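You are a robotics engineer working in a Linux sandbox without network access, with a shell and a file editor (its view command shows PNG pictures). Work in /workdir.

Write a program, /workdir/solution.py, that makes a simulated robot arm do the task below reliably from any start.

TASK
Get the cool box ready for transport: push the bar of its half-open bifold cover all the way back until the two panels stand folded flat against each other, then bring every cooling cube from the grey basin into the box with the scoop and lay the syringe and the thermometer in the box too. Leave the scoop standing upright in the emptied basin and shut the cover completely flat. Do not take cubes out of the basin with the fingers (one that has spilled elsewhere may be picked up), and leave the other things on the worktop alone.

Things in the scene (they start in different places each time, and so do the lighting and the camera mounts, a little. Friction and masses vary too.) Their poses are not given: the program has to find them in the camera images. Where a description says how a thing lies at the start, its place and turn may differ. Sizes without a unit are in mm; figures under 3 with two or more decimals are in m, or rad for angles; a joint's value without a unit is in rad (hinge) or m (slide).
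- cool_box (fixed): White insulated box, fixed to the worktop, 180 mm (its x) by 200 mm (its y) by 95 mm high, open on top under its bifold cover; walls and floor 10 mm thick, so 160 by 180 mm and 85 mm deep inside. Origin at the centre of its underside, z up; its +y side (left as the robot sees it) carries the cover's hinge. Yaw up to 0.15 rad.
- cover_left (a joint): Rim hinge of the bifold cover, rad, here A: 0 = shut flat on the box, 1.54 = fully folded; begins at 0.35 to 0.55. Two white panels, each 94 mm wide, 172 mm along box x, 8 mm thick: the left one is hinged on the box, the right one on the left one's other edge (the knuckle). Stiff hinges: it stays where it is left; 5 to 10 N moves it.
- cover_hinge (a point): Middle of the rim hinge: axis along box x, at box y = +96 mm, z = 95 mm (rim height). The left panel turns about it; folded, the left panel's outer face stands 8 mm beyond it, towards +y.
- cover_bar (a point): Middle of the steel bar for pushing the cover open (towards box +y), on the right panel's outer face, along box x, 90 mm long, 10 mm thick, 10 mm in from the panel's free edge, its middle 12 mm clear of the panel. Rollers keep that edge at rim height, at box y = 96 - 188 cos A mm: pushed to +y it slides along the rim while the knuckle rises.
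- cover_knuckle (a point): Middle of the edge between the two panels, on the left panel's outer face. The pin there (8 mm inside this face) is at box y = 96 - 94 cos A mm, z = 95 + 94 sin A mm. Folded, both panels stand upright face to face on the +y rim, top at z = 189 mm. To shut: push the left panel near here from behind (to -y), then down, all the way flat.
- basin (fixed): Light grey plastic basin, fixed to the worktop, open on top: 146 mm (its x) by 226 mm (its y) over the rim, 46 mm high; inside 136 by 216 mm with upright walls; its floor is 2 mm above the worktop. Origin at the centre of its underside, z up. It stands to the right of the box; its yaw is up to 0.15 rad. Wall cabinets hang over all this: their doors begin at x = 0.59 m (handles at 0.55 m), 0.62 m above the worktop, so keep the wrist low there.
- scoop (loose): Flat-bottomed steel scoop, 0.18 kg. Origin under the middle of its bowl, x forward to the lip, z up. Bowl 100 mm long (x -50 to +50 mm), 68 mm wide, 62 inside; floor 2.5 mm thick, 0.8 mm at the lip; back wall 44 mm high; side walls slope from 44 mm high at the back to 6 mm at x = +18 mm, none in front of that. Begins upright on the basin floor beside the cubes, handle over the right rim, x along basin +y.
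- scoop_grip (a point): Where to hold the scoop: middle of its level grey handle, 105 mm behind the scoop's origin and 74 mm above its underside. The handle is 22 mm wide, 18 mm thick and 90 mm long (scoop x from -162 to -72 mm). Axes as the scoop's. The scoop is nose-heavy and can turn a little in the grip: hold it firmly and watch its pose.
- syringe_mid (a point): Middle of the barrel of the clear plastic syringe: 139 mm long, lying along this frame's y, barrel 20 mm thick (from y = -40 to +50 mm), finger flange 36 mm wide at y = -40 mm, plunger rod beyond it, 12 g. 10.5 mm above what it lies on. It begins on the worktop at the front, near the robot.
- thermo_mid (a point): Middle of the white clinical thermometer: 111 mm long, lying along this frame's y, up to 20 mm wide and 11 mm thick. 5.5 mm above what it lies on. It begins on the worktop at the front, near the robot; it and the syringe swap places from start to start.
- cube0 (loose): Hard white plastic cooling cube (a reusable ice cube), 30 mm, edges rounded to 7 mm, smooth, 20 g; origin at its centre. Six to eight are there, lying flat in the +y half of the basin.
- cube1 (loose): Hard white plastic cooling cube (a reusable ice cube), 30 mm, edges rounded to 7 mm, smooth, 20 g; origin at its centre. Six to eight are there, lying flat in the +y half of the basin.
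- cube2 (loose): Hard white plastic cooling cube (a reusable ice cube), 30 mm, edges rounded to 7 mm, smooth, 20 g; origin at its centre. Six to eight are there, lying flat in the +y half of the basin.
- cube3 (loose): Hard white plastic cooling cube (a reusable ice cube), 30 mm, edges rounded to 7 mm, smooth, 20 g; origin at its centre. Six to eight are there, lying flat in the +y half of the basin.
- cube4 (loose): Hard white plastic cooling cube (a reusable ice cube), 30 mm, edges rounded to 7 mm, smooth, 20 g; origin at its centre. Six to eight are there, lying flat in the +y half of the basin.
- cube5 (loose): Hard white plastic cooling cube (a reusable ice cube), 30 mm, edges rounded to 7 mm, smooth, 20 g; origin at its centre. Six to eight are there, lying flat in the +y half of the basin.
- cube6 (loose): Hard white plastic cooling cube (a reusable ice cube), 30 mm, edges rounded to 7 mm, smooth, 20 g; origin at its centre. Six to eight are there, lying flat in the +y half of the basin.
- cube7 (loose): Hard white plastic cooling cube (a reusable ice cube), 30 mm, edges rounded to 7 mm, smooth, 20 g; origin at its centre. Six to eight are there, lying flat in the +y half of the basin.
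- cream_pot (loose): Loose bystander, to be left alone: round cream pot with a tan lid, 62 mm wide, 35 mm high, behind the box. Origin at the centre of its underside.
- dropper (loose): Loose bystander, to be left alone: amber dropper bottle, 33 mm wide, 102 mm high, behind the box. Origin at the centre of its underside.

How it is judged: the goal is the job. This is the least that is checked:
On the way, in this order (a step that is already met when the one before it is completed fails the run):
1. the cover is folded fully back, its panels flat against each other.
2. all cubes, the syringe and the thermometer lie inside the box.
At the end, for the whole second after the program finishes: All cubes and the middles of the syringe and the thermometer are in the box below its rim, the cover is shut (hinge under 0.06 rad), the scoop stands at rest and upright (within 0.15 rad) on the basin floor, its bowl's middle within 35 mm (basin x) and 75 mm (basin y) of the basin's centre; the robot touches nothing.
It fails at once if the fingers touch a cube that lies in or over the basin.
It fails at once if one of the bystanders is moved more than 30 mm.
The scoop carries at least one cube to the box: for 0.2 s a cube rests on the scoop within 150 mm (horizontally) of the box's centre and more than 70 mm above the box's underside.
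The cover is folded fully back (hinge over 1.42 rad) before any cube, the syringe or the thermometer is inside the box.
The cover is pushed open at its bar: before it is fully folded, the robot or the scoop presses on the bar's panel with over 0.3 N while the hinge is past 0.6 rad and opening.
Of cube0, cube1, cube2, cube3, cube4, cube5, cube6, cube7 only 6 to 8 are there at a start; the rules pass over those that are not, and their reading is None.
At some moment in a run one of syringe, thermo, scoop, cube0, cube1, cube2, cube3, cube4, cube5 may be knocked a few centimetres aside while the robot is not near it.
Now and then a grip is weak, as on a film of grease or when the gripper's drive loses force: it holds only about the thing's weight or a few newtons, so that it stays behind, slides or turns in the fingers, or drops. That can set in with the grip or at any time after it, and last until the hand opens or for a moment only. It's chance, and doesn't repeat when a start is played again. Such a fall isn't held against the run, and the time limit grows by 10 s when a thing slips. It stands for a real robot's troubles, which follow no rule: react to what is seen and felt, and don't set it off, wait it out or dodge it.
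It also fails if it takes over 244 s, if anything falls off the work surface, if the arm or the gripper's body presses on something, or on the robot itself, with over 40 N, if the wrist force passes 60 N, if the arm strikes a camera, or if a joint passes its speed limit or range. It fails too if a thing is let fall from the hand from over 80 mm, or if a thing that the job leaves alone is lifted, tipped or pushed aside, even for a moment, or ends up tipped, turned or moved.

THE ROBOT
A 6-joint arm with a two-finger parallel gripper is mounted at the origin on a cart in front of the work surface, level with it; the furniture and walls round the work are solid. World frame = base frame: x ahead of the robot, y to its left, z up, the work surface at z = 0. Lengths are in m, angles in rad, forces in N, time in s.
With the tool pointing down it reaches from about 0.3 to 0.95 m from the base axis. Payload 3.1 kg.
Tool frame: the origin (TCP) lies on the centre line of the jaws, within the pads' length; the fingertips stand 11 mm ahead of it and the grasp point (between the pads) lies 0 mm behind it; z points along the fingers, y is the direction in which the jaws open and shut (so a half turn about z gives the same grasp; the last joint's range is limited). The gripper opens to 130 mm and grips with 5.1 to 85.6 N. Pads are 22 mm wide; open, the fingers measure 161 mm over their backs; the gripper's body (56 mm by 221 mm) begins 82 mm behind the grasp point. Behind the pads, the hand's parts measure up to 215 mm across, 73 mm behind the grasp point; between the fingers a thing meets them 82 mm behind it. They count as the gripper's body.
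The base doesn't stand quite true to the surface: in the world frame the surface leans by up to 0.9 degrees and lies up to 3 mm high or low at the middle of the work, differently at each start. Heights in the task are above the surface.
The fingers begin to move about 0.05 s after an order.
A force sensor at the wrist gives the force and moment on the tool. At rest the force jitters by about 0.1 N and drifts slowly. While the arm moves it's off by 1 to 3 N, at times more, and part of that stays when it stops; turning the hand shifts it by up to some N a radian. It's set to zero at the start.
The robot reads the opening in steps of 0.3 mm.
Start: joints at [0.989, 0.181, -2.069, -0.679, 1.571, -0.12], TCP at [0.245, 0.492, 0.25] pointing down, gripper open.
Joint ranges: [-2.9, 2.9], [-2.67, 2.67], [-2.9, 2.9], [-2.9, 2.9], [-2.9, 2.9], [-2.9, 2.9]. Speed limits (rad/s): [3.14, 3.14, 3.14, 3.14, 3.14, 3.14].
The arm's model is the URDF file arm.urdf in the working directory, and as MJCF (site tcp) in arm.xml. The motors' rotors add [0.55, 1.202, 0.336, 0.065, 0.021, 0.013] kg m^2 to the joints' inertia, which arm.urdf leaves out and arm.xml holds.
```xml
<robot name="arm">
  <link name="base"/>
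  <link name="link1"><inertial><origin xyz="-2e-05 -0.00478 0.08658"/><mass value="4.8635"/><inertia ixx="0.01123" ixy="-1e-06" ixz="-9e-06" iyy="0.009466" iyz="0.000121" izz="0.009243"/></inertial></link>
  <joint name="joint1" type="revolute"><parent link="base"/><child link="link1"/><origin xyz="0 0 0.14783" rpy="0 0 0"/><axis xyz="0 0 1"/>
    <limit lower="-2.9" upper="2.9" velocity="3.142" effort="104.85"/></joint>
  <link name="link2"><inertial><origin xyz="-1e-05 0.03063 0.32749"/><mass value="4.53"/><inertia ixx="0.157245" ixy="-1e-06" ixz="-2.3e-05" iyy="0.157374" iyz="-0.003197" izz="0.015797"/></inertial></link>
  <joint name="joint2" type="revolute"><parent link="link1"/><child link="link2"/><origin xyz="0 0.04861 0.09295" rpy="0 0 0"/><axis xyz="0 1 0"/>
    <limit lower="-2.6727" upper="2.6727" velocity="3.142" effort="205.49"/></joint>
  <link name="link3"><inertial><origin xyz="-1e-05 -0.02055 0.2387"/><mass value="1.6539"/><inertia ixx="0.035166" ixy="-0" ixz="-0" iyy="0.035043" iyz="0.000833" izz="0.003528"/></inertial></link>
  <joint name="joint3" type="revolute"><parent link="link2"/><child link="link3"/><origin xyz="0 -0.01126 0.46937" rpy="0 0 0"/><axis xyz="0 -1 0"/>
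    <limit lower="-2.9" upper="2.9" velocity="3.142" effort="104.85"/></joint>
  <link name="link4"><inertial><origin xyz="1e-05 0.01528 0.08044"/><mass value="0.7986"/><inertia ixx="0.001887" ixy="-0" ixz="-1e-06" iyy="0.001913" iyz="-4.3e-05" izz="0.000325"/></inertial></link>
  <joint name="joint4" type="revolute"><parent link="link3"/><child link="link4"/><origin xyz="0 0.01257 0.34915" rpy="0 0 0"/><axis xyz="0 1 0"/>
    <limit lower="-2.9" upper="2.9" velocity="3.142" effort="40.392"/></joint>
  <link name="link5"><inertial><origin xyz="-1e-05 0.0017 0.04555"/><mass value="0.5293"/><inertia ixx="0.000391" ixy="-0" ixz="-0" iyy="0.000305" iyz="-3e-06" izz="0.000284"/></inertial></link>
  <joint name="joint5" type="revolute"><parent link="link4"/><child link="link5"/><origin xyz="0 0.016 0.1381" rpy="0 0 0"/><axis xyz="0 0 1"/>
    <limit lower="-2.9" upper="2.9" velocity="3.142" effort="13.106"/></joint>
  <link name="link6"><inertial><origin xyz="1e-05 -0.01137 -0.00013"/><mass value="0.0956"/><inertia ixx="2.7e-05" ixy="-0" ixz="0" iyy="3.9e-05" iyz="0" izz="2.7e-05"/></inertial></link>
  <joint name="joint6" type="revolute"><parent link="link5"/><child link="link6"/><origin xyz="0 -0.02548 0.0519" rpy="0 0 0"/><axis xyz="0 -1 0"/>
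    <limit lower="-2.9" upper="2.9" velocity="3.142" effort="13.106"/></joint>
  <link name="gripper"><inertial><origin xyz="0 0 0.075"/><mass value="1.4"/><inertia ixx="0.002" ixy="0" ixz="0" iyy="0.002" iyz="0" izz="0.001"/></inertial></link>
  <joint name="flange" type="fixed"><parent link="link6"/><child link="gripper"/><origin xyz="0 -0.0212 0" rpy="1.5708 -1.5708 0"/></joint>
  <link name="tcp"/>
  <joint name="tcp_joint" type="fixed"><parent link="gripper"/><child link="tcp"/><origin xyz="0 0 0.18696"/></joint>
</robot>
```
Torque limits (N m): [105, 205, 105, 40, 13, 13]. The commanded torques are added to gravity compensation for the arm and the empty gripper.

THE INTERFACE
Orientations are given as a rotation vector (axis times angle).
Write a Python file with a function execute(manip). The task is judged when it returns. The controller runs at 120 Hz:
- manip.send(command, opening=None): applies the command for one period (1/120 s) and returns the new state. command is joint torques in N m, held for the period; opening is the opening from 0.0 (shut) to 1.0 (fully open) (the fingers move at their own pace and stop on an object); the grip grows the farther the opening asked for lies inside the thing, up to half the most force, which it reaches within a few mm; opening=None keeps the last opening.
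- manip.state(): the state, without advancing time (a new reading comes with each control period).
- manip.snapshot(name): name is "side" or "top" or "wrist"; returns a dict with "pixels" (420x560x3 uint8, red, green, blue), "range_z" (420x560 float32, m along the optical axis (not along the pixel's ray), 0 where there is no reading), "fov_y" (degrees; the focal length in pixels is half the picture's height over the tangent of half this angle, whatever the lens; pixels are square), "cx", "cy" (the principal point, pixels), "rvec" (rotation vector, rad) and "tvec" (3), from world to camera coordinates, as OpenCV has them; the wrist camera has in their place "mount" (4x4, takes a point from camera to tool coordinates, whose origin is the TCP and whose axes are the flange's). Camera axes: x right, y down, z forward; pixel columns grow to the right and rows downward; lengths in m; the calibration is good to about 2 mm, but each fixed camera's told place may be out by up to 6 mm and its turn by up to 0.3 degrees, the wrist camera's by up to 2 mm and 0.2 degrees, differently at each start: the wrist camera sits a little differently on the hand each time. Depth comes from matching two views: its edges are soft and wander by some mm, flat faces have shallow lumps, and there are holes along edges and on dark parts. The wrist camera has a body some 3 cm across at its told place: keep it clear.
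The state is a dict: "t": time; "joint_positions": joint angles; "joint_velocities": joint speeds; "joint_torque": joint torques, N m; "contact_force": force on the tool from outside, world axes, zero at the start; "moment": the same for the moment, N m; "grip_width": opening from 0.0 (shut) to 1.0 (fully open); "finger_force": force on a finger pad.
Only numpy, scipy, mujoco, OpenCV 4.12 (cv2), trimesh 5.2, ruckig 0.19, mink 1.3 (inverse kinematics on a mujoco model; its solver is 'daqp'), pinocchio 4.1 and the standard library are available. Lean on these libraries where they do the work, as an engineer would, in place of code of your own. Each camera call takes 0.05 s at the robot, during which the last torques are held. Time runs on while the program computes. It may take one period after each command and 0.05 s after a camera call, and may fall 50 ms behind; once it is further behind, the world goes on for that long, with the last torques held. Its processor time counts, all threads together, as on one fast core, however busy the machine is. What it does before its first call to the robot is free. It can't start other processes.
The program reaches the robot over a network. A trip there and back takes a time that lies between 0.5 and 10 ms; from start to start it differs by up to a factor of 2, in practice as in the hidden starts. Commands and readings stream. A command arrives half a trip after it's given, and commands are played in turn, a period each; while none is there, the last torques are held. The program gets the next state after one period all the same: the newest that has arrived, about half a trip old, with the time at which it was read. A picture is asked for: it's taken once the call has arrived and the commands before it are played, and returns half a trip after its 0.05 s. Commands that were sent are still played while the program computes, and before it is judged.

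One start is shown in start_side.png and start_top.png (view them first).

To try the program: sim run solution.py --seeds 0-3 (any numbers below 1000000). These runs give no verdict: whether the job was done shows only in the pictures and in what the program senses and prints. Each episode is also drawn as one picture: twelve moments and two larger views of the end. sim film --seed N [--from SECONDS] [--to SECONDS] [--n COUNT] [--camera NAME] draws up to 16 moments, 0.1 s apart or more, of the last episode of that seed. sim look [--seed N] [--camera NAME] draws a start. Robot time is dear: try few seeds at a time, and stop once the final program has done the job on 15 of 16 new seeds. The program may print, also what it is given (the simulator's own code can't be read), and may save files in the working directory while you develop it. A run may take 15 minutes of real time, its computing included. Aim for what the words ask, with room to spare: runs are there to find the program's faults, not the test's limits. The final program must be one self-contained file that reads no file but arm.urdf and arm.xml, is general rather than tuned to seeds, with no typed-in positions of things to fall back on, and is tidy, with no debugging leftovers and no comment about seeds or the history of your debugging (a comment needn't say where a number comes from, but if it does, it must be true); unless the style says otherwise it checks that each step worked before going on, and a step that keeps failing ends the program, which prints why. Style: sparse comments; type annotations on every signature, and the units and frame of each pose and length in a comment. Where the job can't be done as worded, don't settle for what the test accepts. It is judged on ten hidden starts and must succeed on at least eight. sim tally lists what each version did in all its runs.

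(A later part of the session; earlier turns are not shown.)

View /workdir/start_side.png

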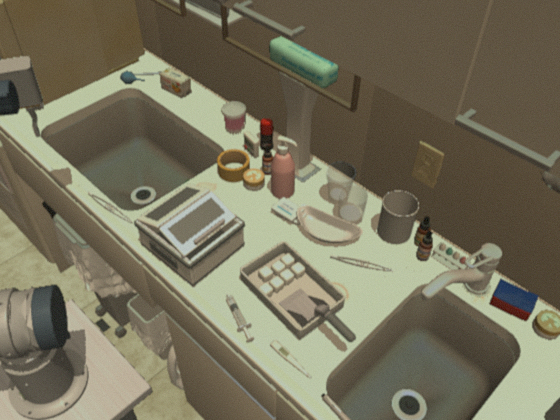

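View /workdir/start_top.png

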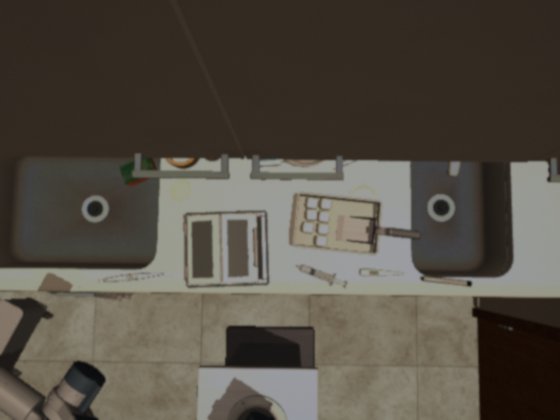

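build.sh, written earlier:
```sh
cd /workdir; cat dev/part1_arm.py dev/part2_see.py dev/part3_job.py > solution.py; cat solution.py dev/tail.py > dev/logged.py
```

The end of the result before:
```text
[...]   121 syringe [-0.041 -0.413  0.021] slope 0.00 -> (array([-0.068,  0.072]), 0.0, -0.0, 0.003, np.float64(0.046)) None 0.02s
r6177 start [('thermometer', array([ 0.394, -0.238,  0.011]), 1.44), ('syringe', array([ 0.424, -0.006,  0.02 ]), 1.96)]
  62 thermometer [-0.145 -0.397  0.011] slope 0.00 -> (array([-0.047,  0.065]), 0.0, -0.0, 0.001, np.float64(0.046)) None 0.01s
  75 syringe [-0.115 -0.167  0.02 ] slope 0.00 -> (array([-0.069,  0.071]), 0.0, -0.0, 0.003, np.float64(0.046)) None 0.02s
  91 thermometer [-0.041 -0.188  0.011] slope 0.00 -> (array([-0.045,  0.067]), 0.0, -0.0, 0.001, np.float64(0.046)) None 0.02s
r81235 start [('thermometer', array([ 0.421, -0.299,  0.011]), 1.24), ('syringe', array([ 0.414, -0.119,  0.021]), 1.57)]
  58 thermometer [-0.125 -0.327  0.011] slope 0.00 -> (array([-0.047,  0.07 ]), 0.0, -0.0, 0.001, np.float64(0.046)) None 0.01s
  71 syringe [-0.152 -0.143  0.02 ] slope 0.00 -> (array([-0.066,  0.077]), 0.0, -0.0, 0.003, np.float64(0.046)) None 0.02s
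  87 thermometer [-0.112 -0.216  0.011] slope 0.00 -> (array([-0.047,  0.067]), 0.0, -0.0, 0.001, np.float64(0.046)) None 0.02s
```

```bash
cd /workdir; ls; ls dev; cat dev/faults.json; sh dev/build.sh; cat dev/part1_arm.py
```

```bash
cd /workdir; cat dev/part2_see.py
```

```bash
cd /workdir; head -c 29000 dev/part3_job.py
```

```bash
cd /workdir; tail -c +29001 dev/part3_job.py
```

```text
arm.urdf
arm.xml
data
dev
pics
solution.py
start_side.png
start_top.png
a0.py
a1.py
a10.py
a11.py
a12.py
a13.py
a14.py
a2.py
a3.py
a4.py
a5.py
a6.py
a7.py
a8.py
a9.py
armsim.py
build.sh
claim0
claim1
claim2
claim3
ed.py
faults.json
lg.py
load.py
logged.py
p0.py
p1.py
p1_tail.py
part1_arm.py
part2_see.py
part3_job.py
plot.py
sheet.py
t2.py
tail.py
[[["lay_in_box",1,1.3,3,0.3],["lay_in_box",2,1.5,3,0.3]],
 [["lay_in_box",1,1.7,3,0.3],["lay_in_box",2,1.9,3,0.3]],
 [["lay_in_box",1,2.2,3,0.3],["lay_in_box",2,0.8,3,0.3]],
 [["lay_in_box",1,0.7,3,0.3],["lay_in_box",2,2.5,3,0.3]]]
"""Pack the cool box: fold its cover back, scoop the cubes in, add syringe and thermometer, shut it.

Lengths are in m, angles in rad, forces in N, times in s. A pose is a 4x4 matrix; poses and points
are in the world frame unless a comment names another.
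"""
from __future__ import annotations

import itertools
from dataclasses import dataclass, replace
from typing import Any, Callable

import cv2
import mujoco
import numpy as np
from scipy import ndimage
from scipy.spatial import cKDTree
from scipy.spatial.transform import Rotation

Array = np.ndarray
Guard = Callable[[], bool]

DT = 1 / 120
MAX_OPENING = 0.130  # m between the pads
FINGERTIP = 0.011  # m ahead of the TCP, tool z
FINGER_HALF_WIDTH, FINGER_THICKNESS = 0.011, 0.016  # m, along tool x and y
CARRIAGE_BEGINS, BODY_BEGINS = 0.073, 0.082  # m behind the TCP
UP = np.array([0.0, 0.0, 1.0])


class Failure(Exception):
    """A step that kept failing; ends the program."""


class Slip(Exception):
    """The thing in the hand has moved in the fingers or left them."""


def pose(xyz: Any = (0, 0, 0), yaw: float = 0.0, pitch: float = 0.0, roll: float = 0.0) -> Array:
    """Shift by xyz (m), then turn about z, the new y and the new x (rad)."""
    out = np.eye(4)
    out[:3, :3] = Rotation.from_euler("ZYX", [yaw, pitch, roll]).as_matrix()
    out[:3, 3] = xyz
    return out


def tool_down(xyz: Any, yaw: float, lean: float = 0.0) -> Array:
    """Tool pose at xyz (m), tool x heading along yaw, the fingers leaning towards it by lean (rad)."""
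    return pose(xyz, yaw, -lean, np.pi)


def shifted(frame: Array, offset: Any) -> Array:
    """The pose moved by offset (m, in the frame the pose is given in)."""
    out = frame.copy()
    out[:3, 3] += offset
    return out


def inverse(frame: Array) -> Array:
    return np.linalg.inv(frame)


def apply(frame: Array, points: Any) -> Array:
    """Points (m) given in the frame, expressed in the frame's parent."""
    return np.asarray(points, float) @ frame[:3, :3].T + frame[:3, 3]


def heading(frame: Array) -> float:
    return float(np.arctan2(frame[1, 0], frame[0, 0]))


def wrap(angle: float, period: float = 2 * np.pi) -> float:
    return (angle + period / 2) % period - period / 2


def turn_between(start: Array, end: Array) -> Array:
    """Rotation vector (rad, world axes) that takes the start's orientation to the end's."""
    return cv2.Rodrigues(end[:3, :3] @ start[:3, :3].T)[0].ravel()


def between(start: Array, end: Array, share: float) -> Array:
    out = shifted(start, share * (end[:3, 3] - start[:3, 3]))
    out[:3, :3] = cv2.Rodrigues(share * turn_between(start, end))[0] @ start[:3, :3]
    return out


def ease(share: float) -> float:
    """Progress along a move with smooth ramps over its first and last third."""
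    ramp = 1 / 3
    edge = min(share, 1 - share)
    done = (edge - ramp / np.pi * np.sin(np.pi * edge / ramp)) / 2 if edge < ramp else edge - ramp / 2
    done /= 1 - ramp
    return done if share <= 0.5 else 1 - done


@dataclass
class View:
    """What one picture shows."""
    points: Array  # m, world frame
    eye: Array  # m, world frame: where the camera was

    def cloud(self, frame: Array) -> Array:
        """The points, m, in the given frame."""
        return apply(inverse(frame), self.points)


def make_view(shot: dict, tool: Array) -> View:
    """Turn a snapshot into world points, without the smear along edges and the wrist camera's own hand."""
    raw = shot["range_z"].astype(np.float32)
    depth = np.where(raw > 0, raw, cv2.medianBlur(raw, 3))
    focal = depth.shape[0] / 2 / np.tan(np.radians(shot["fov_y"]) / 2)
    jump = cv2.morphologyEx(depth, cv2.MORPH_GRADIENT, cv2.getStructuringElement(cv2.MORPH_CROSS, (3, 3)))
    _, labels, stats, _ = cv2.connectedComponentsWithStats((jump * focal < 9 * depth).astype(np.uint8), connectivity=4)
    valid = (labels > 0) & (stats[labels, cv2.CC_STAT_AREA] > 25)
    rows, cols = np.indices(depth.shape)
    local = np.stack([(cols - shot["cx"]) / focal * depth, (rows - shot["cy"]) / focal * depth, depth], -1)
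    if "mount" in shot:
        x, _, z = apply(shot["mount"], local[valid]).T
        valid[valid] = (z > 0.025) | ((x > 0.018) & (z > -0.05))
        camera = tool @ shot["mount"]
    else:
        to_camera = pose(shot["tvec"])
        to_camera[:3, :3] = Rotation.from_rotvec(shot["rvec"]).as_matrix()
        camera = inverse(to_camera)
    return View(apply(camera, local[valid]), camera[:3, 3])


class Arm:
    """Computed-torque tracking of tool poses, with friction feed-forward and an integral term."""

    BANDWIDTH = np.array([20.0, 30.0, 30.0, 34.0, 42.0, 48.0])  # rad/s
    DAMPING = np.array([31.0, 40.0, 40.0, 42.0, 44.0, 24.0])  # 1/s
    INTEGRAL_RATE = 7.0  # 1/s
    INTEGRAL_LIMIT = np.array([14.0, 20.0, 16.0, 7.0, 6.0, 2.0])  # N m
    COULOMB = np.array([1.7, 4.4, 3.1, 1.0, 0.25, 0.25])  # N m
    VISCOUS = np.array([1.9, 1.6, 1.9, 0.7, 0.7, 0.55])  # N m s/rad
    PLAY = np.array([0.0008, 0, 0, 0, 0, 0])  # rad; chasing errors inside the base joint's backlash makes it rattle
    JOINT_LIMIT = np.array([2.85, 2.62, 2.85, 2.85, 2.85, 2.85])  # rad

    def __init__(self, manip: Any) -> None:
        self.manip = manip
        self.model = mujoco.MjModel.from_xml_path("arm.xml")
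        self.model.opt.gravity[:] = 0
        self.model.opt.disableflags |= mujoco.mjtDisableBit.mjDSBL_CONSTRAINT
        self.data = mujoco.MjData(self.model)
        self.state = manip.state()
        self.q_ref = np.array(self.state["joint_positions"])
        self.v_ref = np.zeros(6)
        self.integral = np.zeros(6)
        self.target = self.kinematics(self.q_ref)  # commanded tool pose
        self.opening = 1.0
        self.load_weight, self.load_centre = 0.0, np.zeros(3)  # N; m, tool frame
        self.force = np.zeros(3)  # N, world axes, smoothed
        self.mean_force = np.zeros(3)  # N, world axes, smoothed much more
        self.watch: Callable[[], None] | None = None  # called every period; may raise

    @property
    def time(self) -> float:
        return self.state["t"]

    @property
    def tool(self) -> Array:
        """Measured tool pose."""
        return self.kinematics(self.state["joint_positions"])

    @property
    def width(self) -> float:
        """Measured gap between the pads, m."""
        return self.state["grip_width"] * MAX_OPENING

    def kinematics(self, q: Array) -> Array:
        self.data.qpos[:] = q
        mujoco.mj_kinematics(self.model, self.data)
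        out = np.eye(4)
        out[:3, :3] = self.data.site_xmat[0].reshape(3, 3)
        out[:3, 3] = self.data.site_xpos[0]
        return out

    def solve(self, goal: Array, q: Array, steps: int = 2) -> Array:
        """Joint angles for a tool pose, by Newton steps from q."""
        jacobian = np.zeros((6, 6))
        for _ in range(steps):
            now = self.kinematics(q)
            mujoco.mj_comPos(self.model, self.data)
            mujoco.mj_jacSite(self.model, self.data, jacobian[:3], jacobian[3:], 0)
            error = np.concatenate([goal[:3, 3] - now[:3, 3], turn_between(now, goal)])
            step = np.linalg.solve(jacobian.T @ jacobian + 1e-6 * np.eye(6), jacobian.T @ error)
            q = q + step / max(1.0, np.abs(step).max() / 0.3)
        return q

    def dynamics(self, acceleration: Array) -> Array:
        self.data.qpos[:], self.data.qvel[:], self.data.qacc[:] = self.q_ref, self.v_ref, acceleration
        mujoco.mj_inverse(self.model, self.data)
        return self.data.qfrc_inverse.copy()

    def load_torque(self) -> Array:
        """Joint torques that carry the load in the hand."""
        centre, jacobian = apply(self.kinematics(self.q_ref), self.load_centre), np.zeros((3, 6))
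        mujoco.mj_comPos(self.model, self.data)
        mujoco.mj_jac(self.model, self.data, jacobian, None, centre, self.model.site_bodyid[0])
        return self.load_weight * jacobian[2]

    def step_joints(self, q_next: Array) -> None:
        """Track q_next for one period."""
        v_next = (q_next - self.q_ref) / DT
        if np.any(np.abs(q_next) > self.JOINT_LIMIT) or np.abs(v_next).max() > 2.7:
            raise Failure("a move would pass a joint's range or speed limit")
        error = self.q_ref - self.state["joint_positions"]
        error = error - np.clip(error, -self.PLAY, self.PLAY)
        speed_error = self.v_ref - self.state["joint_velocities"]
        feed = np.clip((v_next - self.v_ref) / DT, -15, 15)
        torque = self.dynamics(feed + self.DAMPING * speed_error)
        inertia = np.zeros((6, 6))
        for row, unit in zip(inertia, np.eye(6)):
            mujoco.mj_mulM(self.model, self.data, row, unit)
        spring = self.BANDWIDTH * (inertia @ (self.BANDWIDTH * error))
        if np.linalg.norm(self.force) < 18:  # never wind up against an obstacle
            self.integral = np.clip(self.integral + self.INTEGRAL_RATE * DT * spring,
                                    -self.INTEGRAL_LIMIT, self.INTEGRAL_LIMIT)
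        friction = self.COULOMB * np.tanh(v_next / 0.01) + self.VISCOUS * v_next
        self.q_ref, self.v_ref = q_next, v_next
        self.send(torque + spring + self.integral + friction)

    def send(self, torque: Array) -> None:
        self.state = self.manip.send(torque + self.load_torque(), self.opening)
        self.force += 0.3 * (self.state["contact_force"] - self.force)
        self.mean_force += 0.08 * (self.state["contact_force"] - self.mean_force)
        if self.watch:
            self.watch()

    def step(self, goal: Array) -> None:
        self.target = goal
        self.step_joints(self.solve(goal, self.q_ref))

    def hold(self, seconds: float) -> None:
        for _ in range(round(seconds / DT)):
            self.step_joints(self.q_ref)

    def brake(self, rate: float = 7.0) -> None:
        """Bring a move that was cut short to a stop, at a rate in rad/s^2."""
        speed = self.v_ref
        count = int(np.abs(speed).max() / (rate * DT)) + 1
        for index in range(1, count + 1):
            self.step_joints(self.q_ref + speed * (1 - index / count) * DT)
        self.target = self.kinematics(self.q_ref)

    def follow(self, path: Callable[[float], Array], seconds: float, guard: Guard | None = None) -> bool:
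        """Run path(0..1) -> tool pose. Returns False if the guard stopped the move."""
        count = max(2, round(seconds / DT))
        for index in range(1, count + 1):
            self.step(path(ease(index / count)))
            if guard and guard():
                self.brake()
                return False
        return True

    def move(self, goal: Array, speed: float = 0.3, spin: float = 1.2, guard: Guard | None = None,
             pivot: Array = np.eye(4)) -> bool:
        """Straight move of the pivot (a pose in the tool frame) at a mean speed (m/s) and spin (rad/s).

        The hand turns the way round that the last joint's range allows.
        """
        bearings = [np.arctan2(tool[1, 3], tool[0, 3]) for tool in (self.target, goal)]
        turn = (wrap(heading(goal) - bearings[1]) + bearings[1]
                - wrap(heading(self.target) - bearings[0]) - bearings[0])
        start, end, back = self.target @ pivot, goal @ pivot, inverse(pivot)
        end[:3, :3] = pose(yaw=-turn)[:3, :3] @ end[:3, :3]
        distance = np.linalg.norm(end[:3, 3] - start[:3, 3])
        angle = abs(turn) + np.linalg.norm(turn_between(start, end))

        def path(share: float) -> Array:
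            out = between(start, end, share)
            out[:3, :3] = cv2.Rodrigues(share * turn * UP)[0] @ out[:3, :3]
            return out @ back

        seconds = max(distance / speed, angle / spin, 2.0 * np.sqrt(distance), 0.9 * np.sqrt(angle), 0.1)
        return self.follow(path, seconds, guard)

    def set_width(self, width: float) -> None:
        """Order a gap between the pads, m, without waiting for it."""
        self.opening = float(np.clip(width / MAX_OPENING, 0, 1))

    def work_fingers(self, width: float) -> None:
        """Bring the pads gently to a gap (m), or onto what is between them; the hand gives way if it is pushed."""
        ordered, widths = self.width, []
        while len(widths) < 240:
            ordered += np.clip(width - ordered, -0.09 * DT, 0.09 * DT)
            self.set_width(ordered)
            push = np.linalg.norm(self.force)
            self.step(shifted(self.target, self.force * min(0.02, 0.002 * max(0.0, push - 8)) / max(push, 1.0) * DT))
            widths.append(self.width)
            if ordered == width and len(widths) > 24 and np.ptp(widths[-12:]) < 0.0005:
                break
        self.brake()

    def pushed(self, direction: Array, limit: float) -> Guard:
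        """Guard that fires once the force along direction (world) has grown by limit (N)."""
        rest = self.mean_force.copy()
        return lambda: (self.force - rest) @ direction > limit

    def bumped(self, limit: float) -> Guard:
        """Guard that fires once the force has changed by limit (N) in any direction."""
        rest = self.mean_force.copy()
        return lambda: np.linalg.norm(self.force - rest) > limit

    def touch_down(self, goal: Array, force: float) -> bool:
        """Creep towards a tool pose until a light upward force (N) is felt. Returns whether it was."""
        self.hold(0.25)
        rest = self.mean_force[2]
        return not self.move(goal, 0.009, guard=lambda: self.force[2] - rest > force and self.mean_force[2] - rest > force / 2)

    def rest(self) -> None:
        """Settle, then leave the arm to the joints' friction so that it stays put while the program computes."""
        self.hold(0.25)
        self.integral[:] = 0
        self.send(np.zeros(6))

    def look(self, *cameras: str) -> list[View]:
        self.rest()
        shots = [self.manip.snapshot(name) for name in cameras]
        self.state = self.manip.state()
        return [make_view(shot, self.tool) for shot in shots]
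```

```text


# Shapes, as signed distances (m) of points given in the thing's own frame (m).

BOX_HALF = np.array([0.090, 0.100])
BOX_INSIDE = np.array([0.080, 0.090])
BOX_FLOOR, BOX_RIM = 0.010, 0.095
BOX_LINING = 0.017  # height at which the cameras see the box's floor
HINGE_Y, PANEL, PANEL_THICKNESS = 0.096, 0.094, 0.008
COVER_FOLDED = 1.54  # rad
BASIN_HALF = np.array([0.073, 0.113])
BASIN_INSIDE = np.array([0.068, 0.108])
BASIN_FLOOR, BASIN_RIM = 0.002, 0.046
BOWL_LENGTH, BOWL_HALF_WIDTH = 0.100, 0.034
BOWL_CORNERS = np.array([(x, y, 0) for x in (-0.05, 0.05) for y in (-0.034, 0.034)])  # scoop frame
LIP = pose((0.050, 0, 0))  # scoop frame
HANDLE = np.array([-0.101, 0.0, 0.074])  # where the scoop is held, scoop frame
SCOOP_WEIGHT, SCOOP_CENTRE = 1.8, np.array([-0.035, 0.0, 0.025])  # N; m, scoop frame, estimated from its shape
CUBE = 0.030


def slab(points: Array, low: Any, high: Any) -> Array:
    x, y, z = (np.abs(points[:, k] - (low[k] + high[k]) / 2) - (high[k] - low[k]) / 2 for k in range(3))
    outside = np.sqrt(np.maximum(x, 0) ** 2 + np.maximum(y, 0) ** 2 + np.maximum(z, 0) ** 2)
    return outside + np.minimum(np.maximum(np.maximum(x, y), z), 0)


def tub(points: Array, outside: Array, inside: Array, floor: float, rim: float) -> Array:
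    return np.maximum(slab(points, (*-outside, -1), (*outside, rim)), -slab(points, (*-inside, floor), (*inside, 1)))


def basin_shape(points: Array) -> Array:
    return tub(points, BASIN_HALF, BASIN_INSIDE, BASIN_FLOOR, BASIN_RIM)


def left_panel(angle: float) -> Array:
    """Pose in the box frame: origin on the rim hinge, y towards the knuckle, z out of the outer face."""
    return pose((0, HINGE_Y, BOX_RIM), yaw=np.pi, roll=angle)


def right_panel(angle: float) -> Array:
    """Pose in the box frame: origin on the free edge, y towards the knuckle, z out of the outer face."""
    return pose((0, HINGE_Y - 2 * PANEL * np.cos(angle), BOX_RIM), roll=angle)


BAR = np.array([0.0, 0.010, PANEL_THICKNESS + 0.012])  # right panel's frame
BAR_RADIUS = 0.005


def panel_shape(points: Array) -> Array:
    return slab(points, (-0.086, 0, 0), (0.086, PANEL, PANEL_THICKNESS))


def cover_shape(points: Array, angle: float) -> Array:
    left, right = apply(inverse(left_panel(angle)), points), apply(inverse(right_panel(angle)), points)
    bar = slab(right - BAR, (-0.042, 0, 0), (0.042, 0, 0)) - BAR_RADIUS
    return np.minimum.reduce([panel_shape(left), panel_shape(right), bar])


def box_body_shape(points: Array) -> Array:
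    return tub(points, BOX_HALF, BOX_INSIDE, BOX_LINING, BOX_RIM)


def scoop_shape(points: Array) -> Array:
    half = np.abs(points[:, 1])
    mirrored = np.column_stack([points[:, 0], half, points[:, 2]])
    x, z = points[:, 0], points[:, 2]
    floor = np.maximum(slab(points, (-0.05, -0.034, 0), (0.05, 0.034, 0.0025)), z - 0.0008 - 0.11 * (0.05 - x))
    back = slab(points, (-0.05, -0.034, 0), (-0.047, 0.034, 0.044))
    sides = np.maximum(slab(mirrored, (-0.05, 0.031, 0), (0.018, 0.034, 0.044)),
                       0.6 * (x - 0.018) + 0.8 * (z - 0.006))
    post = slab(points, (-0.052, -0.008, 0.025), (-0.045, 0.008, 0.070))
    neck = np.maximum(slab(points, (-0.075, -0.008, 0.064), (-0.045, 0.008, 0.082)),
                      0.5 * (x + 0.045) + 0.866 * (z - 0.071))
    handle = slab(points, (-0.154, -0.003, 0.073), (-0.080, 0.003, 0.076)) - 0.008
    return np.minimum.reduce([floor, back, sides, post, neck, handle])


def hand_shape(points: Array, gap: float) -> Array:
    """The room the hand takes (tool frame) to come with its pads gap (m) apart and shut them."""
    reach = gap / 2 + FINGER_THICKNESS
    fingers = slab(points, (-FINGER_HALF_WIDTH, -reach, -0.08), (FINGER_HALF_WIDTH, reach, FINGERTIP))
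    carriages = slab(points, (-0.022, -gap / 2 - 0.044, -0.09), (0.022, gap / 2 + 0.044, -CARRIAGE_BEGINS))
    body = slab(points, (-0.031, -0.113, -0.35), (0.031, 0.113, -BODY_BEGINS))
    camera = slab(points, (0.0, -0.035, -0.35), (0.095, 0.035, -0.145))
    return np.minimum.reduce([fingers, carriages, body, camera])


# Fitting and height maps.

CELL = 0.002  # m


def thinned(points: Array, spacing: float) -> Array:
    """One point per cell of the given size (m)."""
    keys = np.floor(points / spacing).astype(np.int64) @ np.array([1 << 40, 1 << 20, 1])
    return points[np.unique(keys, return_index=True)[1]]


def nudged(frame: Array, change: Array) -> Array:
    """The pose moved along and turned about its own axes by change (m, then a rotation vector)."""
    local = np.eye(4)
    local[:3, :3], local[:3, 3] = cv2.Rodrigues(change[3:6].copy())[0], change[:3]
    return frame @ local


@dataclass
class Surface:
    """Samples of a shape's surface, m, in the shape's frame."""
    points: Array
    normals: Array
    spacing: float

    @staticmethod
    def of(shape: Callable[[Array], Array], low: Any, high: Any, spacing: float) -> Surface:
        axes = [np.arange(a - 0.7 * spacing, b + spacing, spacing / 2) for a, b in zip(low, high)]
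        points = np.stack(np.meshgrid(*axes), -1).reshape(-1, 3)
        distance = shape(points)
        shell = (distance > 0) & (distance < 0.6 * spacing)
        points, distance = points[shell], distance[shell, None]
        normals = np.column_stack([shape(points + 1e-5 * axis) - shape(points - 1e-5 * axis) for axis in np.eye(3)])
        normals /= np.linalg.norm(normals, axis=1, keepdims=True) + 1e-12
        flat = np.abs(shape(points - distance * normals / 2) - distance[:, 0] / 2) < 1e-4
        keys = np.column_stack([np.floor(points / spacing), np.round(normals * 2)])[flat]
        keep = np.flatnonzero(flat)[np.unique(keys, axis=0, return_index=True)[1]]
        return Surface((points - distance * normals)[keep], normals[keep], spacing)

    def joined(self, other: Surface, place: Array) -> Surface:
        """This surface with another one added at a pose in this one's frame."""
        return Surface(np.vstack([self.points, apply(place, other.points)]),
                       np.vstack([self.normals, other.normals @ place[:3, :3].T]), self.spacing)

    def fit(self, view: View, guess: Array, free: list[int], scales: tuple[float, ...]) -> Array:
        """Pose at which the faces turned to the camera meet the view's points.

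        free indexes the changes that nudged() may make; scales (m) are the misfits tolerated, in turn.
        """
        sight = apply(inverse(guess), view.eye) - self.points
        facing = np.einsum("ij,ij->i", sight, self.normals) > 0.03 * np.linalg.norm(sight, axis=1)
        samples, normals = self.points[facing], self.normals[facing]
        tree = cKDTree(samples, balanced_tree=False)
        units = np.array([1, 1, 1, 10, 10, 10.0])
        for scale in scales:
            for _ in range(6):
                local = view.cloud(guess)
                gap, index = tree.query(local, distance_upper_bound=3 * scale + self.spacing)
                local, gap, index = local[np.isfinite(gap)], gap[np.isfinite(gap)], index[np.isfinite(gap)]
                offset, normal = local - samples[index], normals[index]
                distance = np.einsum("ij,ij->i", offset, normal)
                beside = gap ** 2 - distance ** 2 > self.spacing ** 2
                normal[beside], distance[beside] = offset[beside] / gap[beside, None], gap[beside]
                jacobian = (np.hstack([normal, np.cross(local, normal)]) * units)[:, free]
                weighted = jacobian / (1 + (distance[:, None] / scale) ** 2) ** 2
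                change = np.zeros(6)
                change[free] = np.linalg.solve(weighted.T @ jacobian + np.eye(len(free)), weighted.T @ distance)
                guess = nudged(guess, change * units)
                if np.abs(change).max() < scale / 30:
                    break
        return guess


SCOOP_SURFACE = Surface.of(scoop_shape, (-0.162, -0.034, 0), (0.05, 0.034, 0.085), 0.002)
BASIN_SURFACE = Surface.of(basin_shape, (*-BASIN_HALF, 0.004), (*BASIN_HALF, BASIN_RIM), 0.003)
BOX_SURFACE = Surface.of(box_body_shape, (*-BOX_HALF, 0.03), (*BOX_HALF, BOX_RIM), 0.004)
PANEL_SURFACE = Surface.of(panel_shape, (-0.086, 0, 0), (0.086, PANEL, PANEL_THICKNESS), 0.004)
UPRIGHT, ANY_WAY = [0, 1, 5], [0, 1, 2, 3, 4, 5]


def box_surface(angle: float) -> Surface:
    return BOX_SURFACE.joined(PANEL_SURFACE, left_panel(angle)).joined(PANEL_SURFACE, right_panel(angle))


def agreement(distance: Array, scale: float) -> float:
    """Soft count of the points within scale (m) of a surface."""
    return float(np.maximum(0, 1 - (distance / scale) ** 2).sum())


@dataclass
class HeightMap:
    """Highest point (m) over each cell of some frame's x-y plane; NaN where nothing was seen."""
    height: Array
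    low: Array  # m, the corner of the first cell
    cell: float  # m

    @staticmethod
    def of(points: Array, low: Any, high: Any, cell: float = CELL) -> HeightMap:
        low = np.asarray(low, float)
        height = np.full(np.ceil((high - low) / cell).astype(int), -np.inf)
        index = np.floor((points[:, :2] - low) / cell).astype(int)
        inside = np.all((index >= 0) & (index < height.shape), axis=1)
        np.maximum.at(height, tuple(index[inside].T), points[inside, 2])
        height = np.where(np.isinf(height), ndimage.median_filter(height, 3), height)
        return HeightMap(np.where(np.isinf(height), np.nan, height), low, cell)

    def points(self, mask: Array) -> Array:
        return np.column_stack([self.low + (np.argwhere(mask) + 0.5) * self.cell, self.height[mask]])

    def at(self, points: Array) -> Array:
        """Heights (m) of the cells under the points."""
        index = np.clip(((points[:, :2] - self.low) / self.cell).astype(int), 0, np.array(self.height.shape) - 1)
        return self.height[tuple(index.T)]

    def parts(self, mask: Array, least: int) -> list[Array]:
        """Masks of the connected parts with at least that many cells, the largest first."""
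        labels, _ = ndimage.label(mask, np.ones((3, 3)))
        sizes = np.bincount(labels.ravel())
        return [labels == k for k in np.argsort(-sizes) if k and sizes[k] >= least]


def within(points: Array, half: Array, margin: float = 0.0) -> Array:
    return (np.abs(points[:, 0]) < half[0] + margin) & (np.abs(points[:, 1]) < half[1] + margin)


def cube_tops(heights: HeightMap, floor: float) -> Array:
    """Middles of the tops of the cubes lying on a floor at the given height (m, the map's frame)."""
    rise = np.clip((np.nan_to_num(heights.height) - floor - 0.020) / 0.009, 0, 1)
    cover = ndimage.gaussian_filter(ndimage.uniform_filter(rise, 11, mode="constant"), 1.5, mode="constant")
    rows, cols = np.indices(cover.shape)
    tops = []
    while cover.max() > 0.42:
        row, col = np.unravel_index(cover.argmax(), cover.shape)
        distance = np.hypot(rows - row, cols - col) * heights.cell
        top = np.percentile(np.nan_to_num(heights.height[distance < 0.008]), 75)
        tops.append([*(heights.low + (np.array([row, col]) + 0.5) * heights.cell), top])
        cover[distance < 0.025] = 0
    return np.array(tops).reshape(-1, 3)


WORK_LOW, WORK_HIGH = np.array([0.30, -0.56]), np.array([0.80, 0.40])  # m, the searched part of the worktop


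def fit_worktop(points: Array) -> Array:
    """Pose of the work surface: the world frame, tilted and raised onto it."""
    points = points[(np.abs(points[:, 2]) < 0.015) & np.all((points[:, :2] > WORK_LOW) & (points[:, :2] < WORK_HIGH), 1)]
    points = points[points[:, 0] > np.percentile(points[:, 0], 1) + 0.05][::7]  # the front edge is raised
    terms = np.column_stack([points[:, :2], np.ones(len(points))])
    keep = np.ones(len(points), bool)
    for band in (0.006, 0.003, 0.002, 0.0015, 0.0015):
        plane = np.linalg.lstsq(terms[keep], points[keep, 2], rcond=None)[0]
        keep = np.abs(terms @ plane - points[:, 2]) < band
    return pose((0, 0, plane[2]), pitch=-plane[0], roll=plane[1])


def rough_places(points: Array) -> tuple[Array, Array]:
    """Rough poses of box and basin from the fixed cameras' points, all in the worktop's frame."""
    heights = HeightMap.of(points[points[:, 2] < 0.2], WORK_LOW, WORK_HIGH, 0.004)
    level = np.nan_to_num(heights.height)
    span = np.arange(-40, 41) * heights.cell
    grid = np.stack(np.meshgrid(span, span, [0], indexing="ij"), -1).reshape(-1, 3)

    def best_match(layer: Array, half: Array, band: float) -> Array:
        found = []
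        for yaw in np.linspace(-0.2, 0.2, 9):
            edge = slab(apply(pose(yaw=-yaw), grid), (*-half, -1), (*half, 1)).reshape(len(span), -1)
            on, around = (edge < 0.002) & (edge > -band), (edge > 0.010) & (edge < 0.026)
            score = cv2.filter2D(layer.astype(np.float32), -1, on / on.sum() - around / around.sum(),
                                 borderType=cv2.BORDER_CONSTANT)
            found.append((score.max(), yaw, np.unravel_index(score.argmax(), score.shape)))
        score, yaw, index = max(found)
        if score < 0.3:
            raise Failure("the box or the basin cannot be seen")
        return pose((*(heights.low + (np.array(index) + 0.5) * heights.cell), 0), yaw)

    return best_match(level > 0.08, BOX_HALF, 1.0), best_match((level > 0.02) & (level < 0.06), BASIN_HALF, 0.007)


def cover_points(view: View, box: Array) -> Array:
    """The view's points on and above the box's rim, m, box frame."""
    local = view.cloud(box)
    return thinned(local[within(local, BOX_HALF, 0.025) & (local[:, 2] > 0.07) & (local[:, 2] < 0.21)], 0.004)


def cover_angle(points: Array) -> float:
    """Hinge angle (rad) at which the panels' outer faces meet the points (m, box frame)."""
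    points = points[points[:, 2] > BOX_RIM + 0.003]
    points = points[::max(1, len(points) // 500)]

    def score(angle: float, scale: float) -> float:
        return agreement(np.minimum.reduce([slab(apply(inverse(panel(angle)), points), (-0.086, 0, PANEL_THICKNESS),
                                                 (0.086, PANEL, PANEL_THICKNESS))
                                            for panel in (left_panel, right_panel)]), scale)

    rough = max(np.arange(0, 1.6, 0.04), key=lambda angle: score(angle, 0.008))
    return float(max(rough + np.linspace(-0.03, 0.03, 13), key=lambda angle: score(angle, 0.004)))


def fit_box(view: View, box: Array) -> tuple[Array, float]:
    """The box's pose and its cover's angle."""
    for scales in ((0.008, 0.004), (0.003, 0.0015), (0.0015,)):
        points = cover_points(view, box)
        angle = cover_angle(points)
        box = box_surface(angle).fit(View(apply(box, points), view.eye), box, UPRIGHT, scales)
    return box, angle


def fit_basin(view: View, basin: Array) -> Array:
    local = view.cloud(basin)
    local = local[within(local, BASIN_HALF, 0.015) & (local[:, 2] < 0.055)]
    walls = local[(local[:, 2] > 0.008) & (~within(local, BASIN_INSIDE, -0.012) | (local[:, 2] > 0.037))]
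    return BASIN_SURFACE.fit(View(apply(basin, thinned(walls, 0.003)), view.eye), basin, UPRIGHT, (0.004, 0.0012))


def best_scoop(view: View, loose: Array, guesses: list[Array], tries: int) -> tuple[Array, float]:
    """Fit the scoop to the view's loose points from the most promising guesses.

    Returns its pose and the area (m^2) that agrees with the view, less the area that would hang in seen-through air.
    """
    spacing = 0.004
    fine = View(thinned(loose, spacing), view.eye)
    coarse = View(thinned(fine.points, 0.009), view.eye)
    heights = HeightMap.of(view.points, WORK_LOW, WORK_HIGH, spacing)
    heights.height = ndimage.maximum_filter(np.nan_to_num(heights.height, nan=1.0), 3)
    samples = SCOOP_SURFACE.points[::8]

    def score(sample: View, size: float, guess: Array, scale: float) -> float:
        placed = apply(guess, samples)
        in_air = np.count_nonzero(placed[:, 2] > heights.at(placed) + 2 * scale)
        return agreement(scoop_shape(sample.cloud(guess)), scale) * size ** 2 - in_air * 2 * SCOOP_SURFACE.spacing ** 2

    guesses = sorted(guesses, key=lambda guess: -score(coarse, 0.009, guess, 0.008))[:tries]
    fits = [SCOOP_SURFACE.fit(coarse, guess, ANY_WAY, (0.006, 0.003)) for guess in guesses]
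    best = max(fits, key=lambda guess: score(fine, spacing, guess, 0.003))
    best = SCOOP_SURFACE.fit(fine, best, ANY_WAY, (0.002, 0.001))
    return best, score(fine, spacing, best, 0.003)


def refine_scoop(view: View, scoop: Array) -> Array:
    """Fit again on all points near the scoop, its thin floor included."""
    local = view.cloud(scoop)
    near = slab(local, (-0.165, -0.037, -0.004), (0.04, 0.037, 0.09)) < 0
    return SCOOP_SURFACE.fit(View(thinned(view.points[near], 0.003), view.eye), scoop, ANY_WAY, (0.0015, 0.001))


def scoop_guesses(points: Array) -> list[Array]:
    """Scoop poses that put the handle on some bar-shaped patch of the points."""
    points = thinned(points, 0.004)
    tree = cKDTree(points)
    guesses, used = [], []
    for seed in thinned(points, 0.015):
        patch = points[tree.query_ball_point(seed, 0.030)]
        if len(patch) < 40:
            continue
        middle = patch.mean(0)
        spread, axes = np.linalg.eigh(np.cov(patch.T))
        if spread[2] < 3 * spread[1] or spread[1] < 0.003 ** 2 or any(np.linalg.norm(middle - u) < 0.02 for u in used):
            continue
        used.append(middle)
        for along in (axes[:, 2], -axes[:, 2]):
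            handle = pose(middle - 0.007 * UP, np.arctan2(along[1], along[0]), -np.arcsin(along[2]))
            guesses += [handle @ pose(roll=roll) @ pose((back, 0, -HANDLE[2]))
                        for roll in np.arange(0, 2 * np.pi, np.pi / 6) for back in (0.085, 0.105, 0.125)]
    return guesses


@dataclass
class Thing:
    """Something to be put into the box with the fingers."""
    name: str
    middle: Array  # m, worktop frame, at the height of its top
    yaw: float  # rad, of its length, worktop frame
    slope: float  # rad, by which it rises in that direction
    ends: Array  # m, its extent in that direction from the middle
    width: float  # m
    thickness: float  # m
    tips: float  # m, height of the fingertips over its underside when it is held
    cant: float = 0.0  # rad, by which the hand is tilted about the thing's length to clear something beside it

    def turned_round(self) -> Thing:
        return replace(self, yaw=self.yaw + np.pi, slope=-self.slope, cant=-self.cant, ends=-self.ends[::-1])

    def held_at(self, shift: float) -> Thing:
        """The same thing, described from a point shift (m) along it."""
        return replace(self, middle=apply(pose(self.middle, self.yaw, -self.slope), (shift, 0, 0)), ends=self.ends - shift)

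    def shape(self, points: Array) -> Array:
        """Distance (m) of points in the worktop's frame from the block it fills."""
        return slab(apply(inverse(pose(self.middle, self.yaw, -self.slope)), points),
                    (self.ends[0], -self.width / 2, -self.thickness), (self.ends[1], self.width / 2, 0))

    def grasp(self, gap: float) -> Array:
        """Tool pose for taking it with the pads gap (m) apart, worktop frame."""
        lowest = 0.001 + abs(self.cant) * (gap / 2 + FINGER_THICKNESS / 2)
        tips = max(0.0, self.middle[2] - self.thickness) + max(self.tips, lowest)
        return tool_down((*self.middle[:2], tips + FINGERTIP), self.yaw, np.clip(self.slope, -0.5, 0.5)) @ pose(roll=self.cant)


def as_rod(cells: Array) -> Thing | None:
    """The syringe or the thermometer, if a patch of height map cells (m) is shaped like one."""
    middle = cells.mean(0)
    axis = np.linalg.eigh(np.cov(cells[:, :2].T))[1][:, 1]
    along = (cells[:, :2] - middle[:2]) @ axis
    across = (cells[:, :2] - middle[:2]) @ np.array([-axis[1], axis[0]])
    centre = np.abs(along) < 0.012
    if centre.sum() < 20 or np.ptp(along) < 0.03:
        return None
    middle[2] = np.percentile(cells[centre, 2], 80)
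    lying = middle[2] < 0.027
    slope = 0.0 if lying else float(np.arctan(np.polyfit(along, cells[:, 2], 1)[0]))
    along /= np.cos(slope)
    length, width = np.ptp(along), np.ptp(np.percentile(across, [8, 92]))
    if width > 0.021 or not 0.06 < length < 0.155:
        return None
    thin = lying and middle[2] < 0.017
    name, full, thickness = ("thermometer", 0.111, 0.011) if thin else ("syringe", 0.139, 0.021)
    hidden = np.array([0.7, 0.7] if abs(slope) < 0.2 else [slope > 0, slope < 0]) * max(0.0, full - length)
    ends = np.array([along.min() - hidden[0], along.max() + hidden[1]])
    return Thing(name, middle, float(np.arctan2(axis[1], axis[0])), slope, ends, 0.020, thickness, 0.001 if thin else 0.003)


def as_cube(cells: Array, top: Array) -> Thing | None:
    """A cube, if the height map cells (m) around a top (m) are shaped like one."""
    cells = cells[(np.linalg.norm(cells[:, :2] - top[:2], axis=1) < 0.021) & (cells[:, 2] > top[2] - 0.008)]
    if len(cells) < 60 or top[2] < 0.026:
        return None
    _, sides, degrees = cv2.minAreaRect((cells[:, :2] * 1000).astype(np.float32))
    if min(sides) < 21.5:
        return None
    return Thing("cube", top, np.radians(degrees), 0.0, np.array([-CUBE, CUBE]) / 2, CUBE, CUBE, 0.008)


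def find_things(heights: HeightMap, mask: Array) -> list[Thing]:
    """Cubes, syringe and thermometer among the masked cells of a height map in the worktop's frame."""
    things = []
    for part in heights.parts(mask, 60):
        rod = as_rod(heights.points(part))
        if rod:
            things.append(rod)
            continue
        alone = HeightMap(np.where(part, heights.height, 0), heights.low, heights.cell)
        cubes = [cube for top in cube_tops(alone, 0.0) if (cube := as_cube(heights.points(part), top))]
        things += cubes
        if not cubes:  # syringe and thermometer touching each other
            thick = ndimage.binary_dilation(ndimage.binary_opening(part & (heights.height > 0.015), iterations=2),
                                            iterations=2) & part
            pieces = heights.parts(thick, 60) + heights.parts(part & ~thick, 60)
            things += [rod for piece in pieces if (rod := as_rod(heights.points(piece)))]
    return things
```

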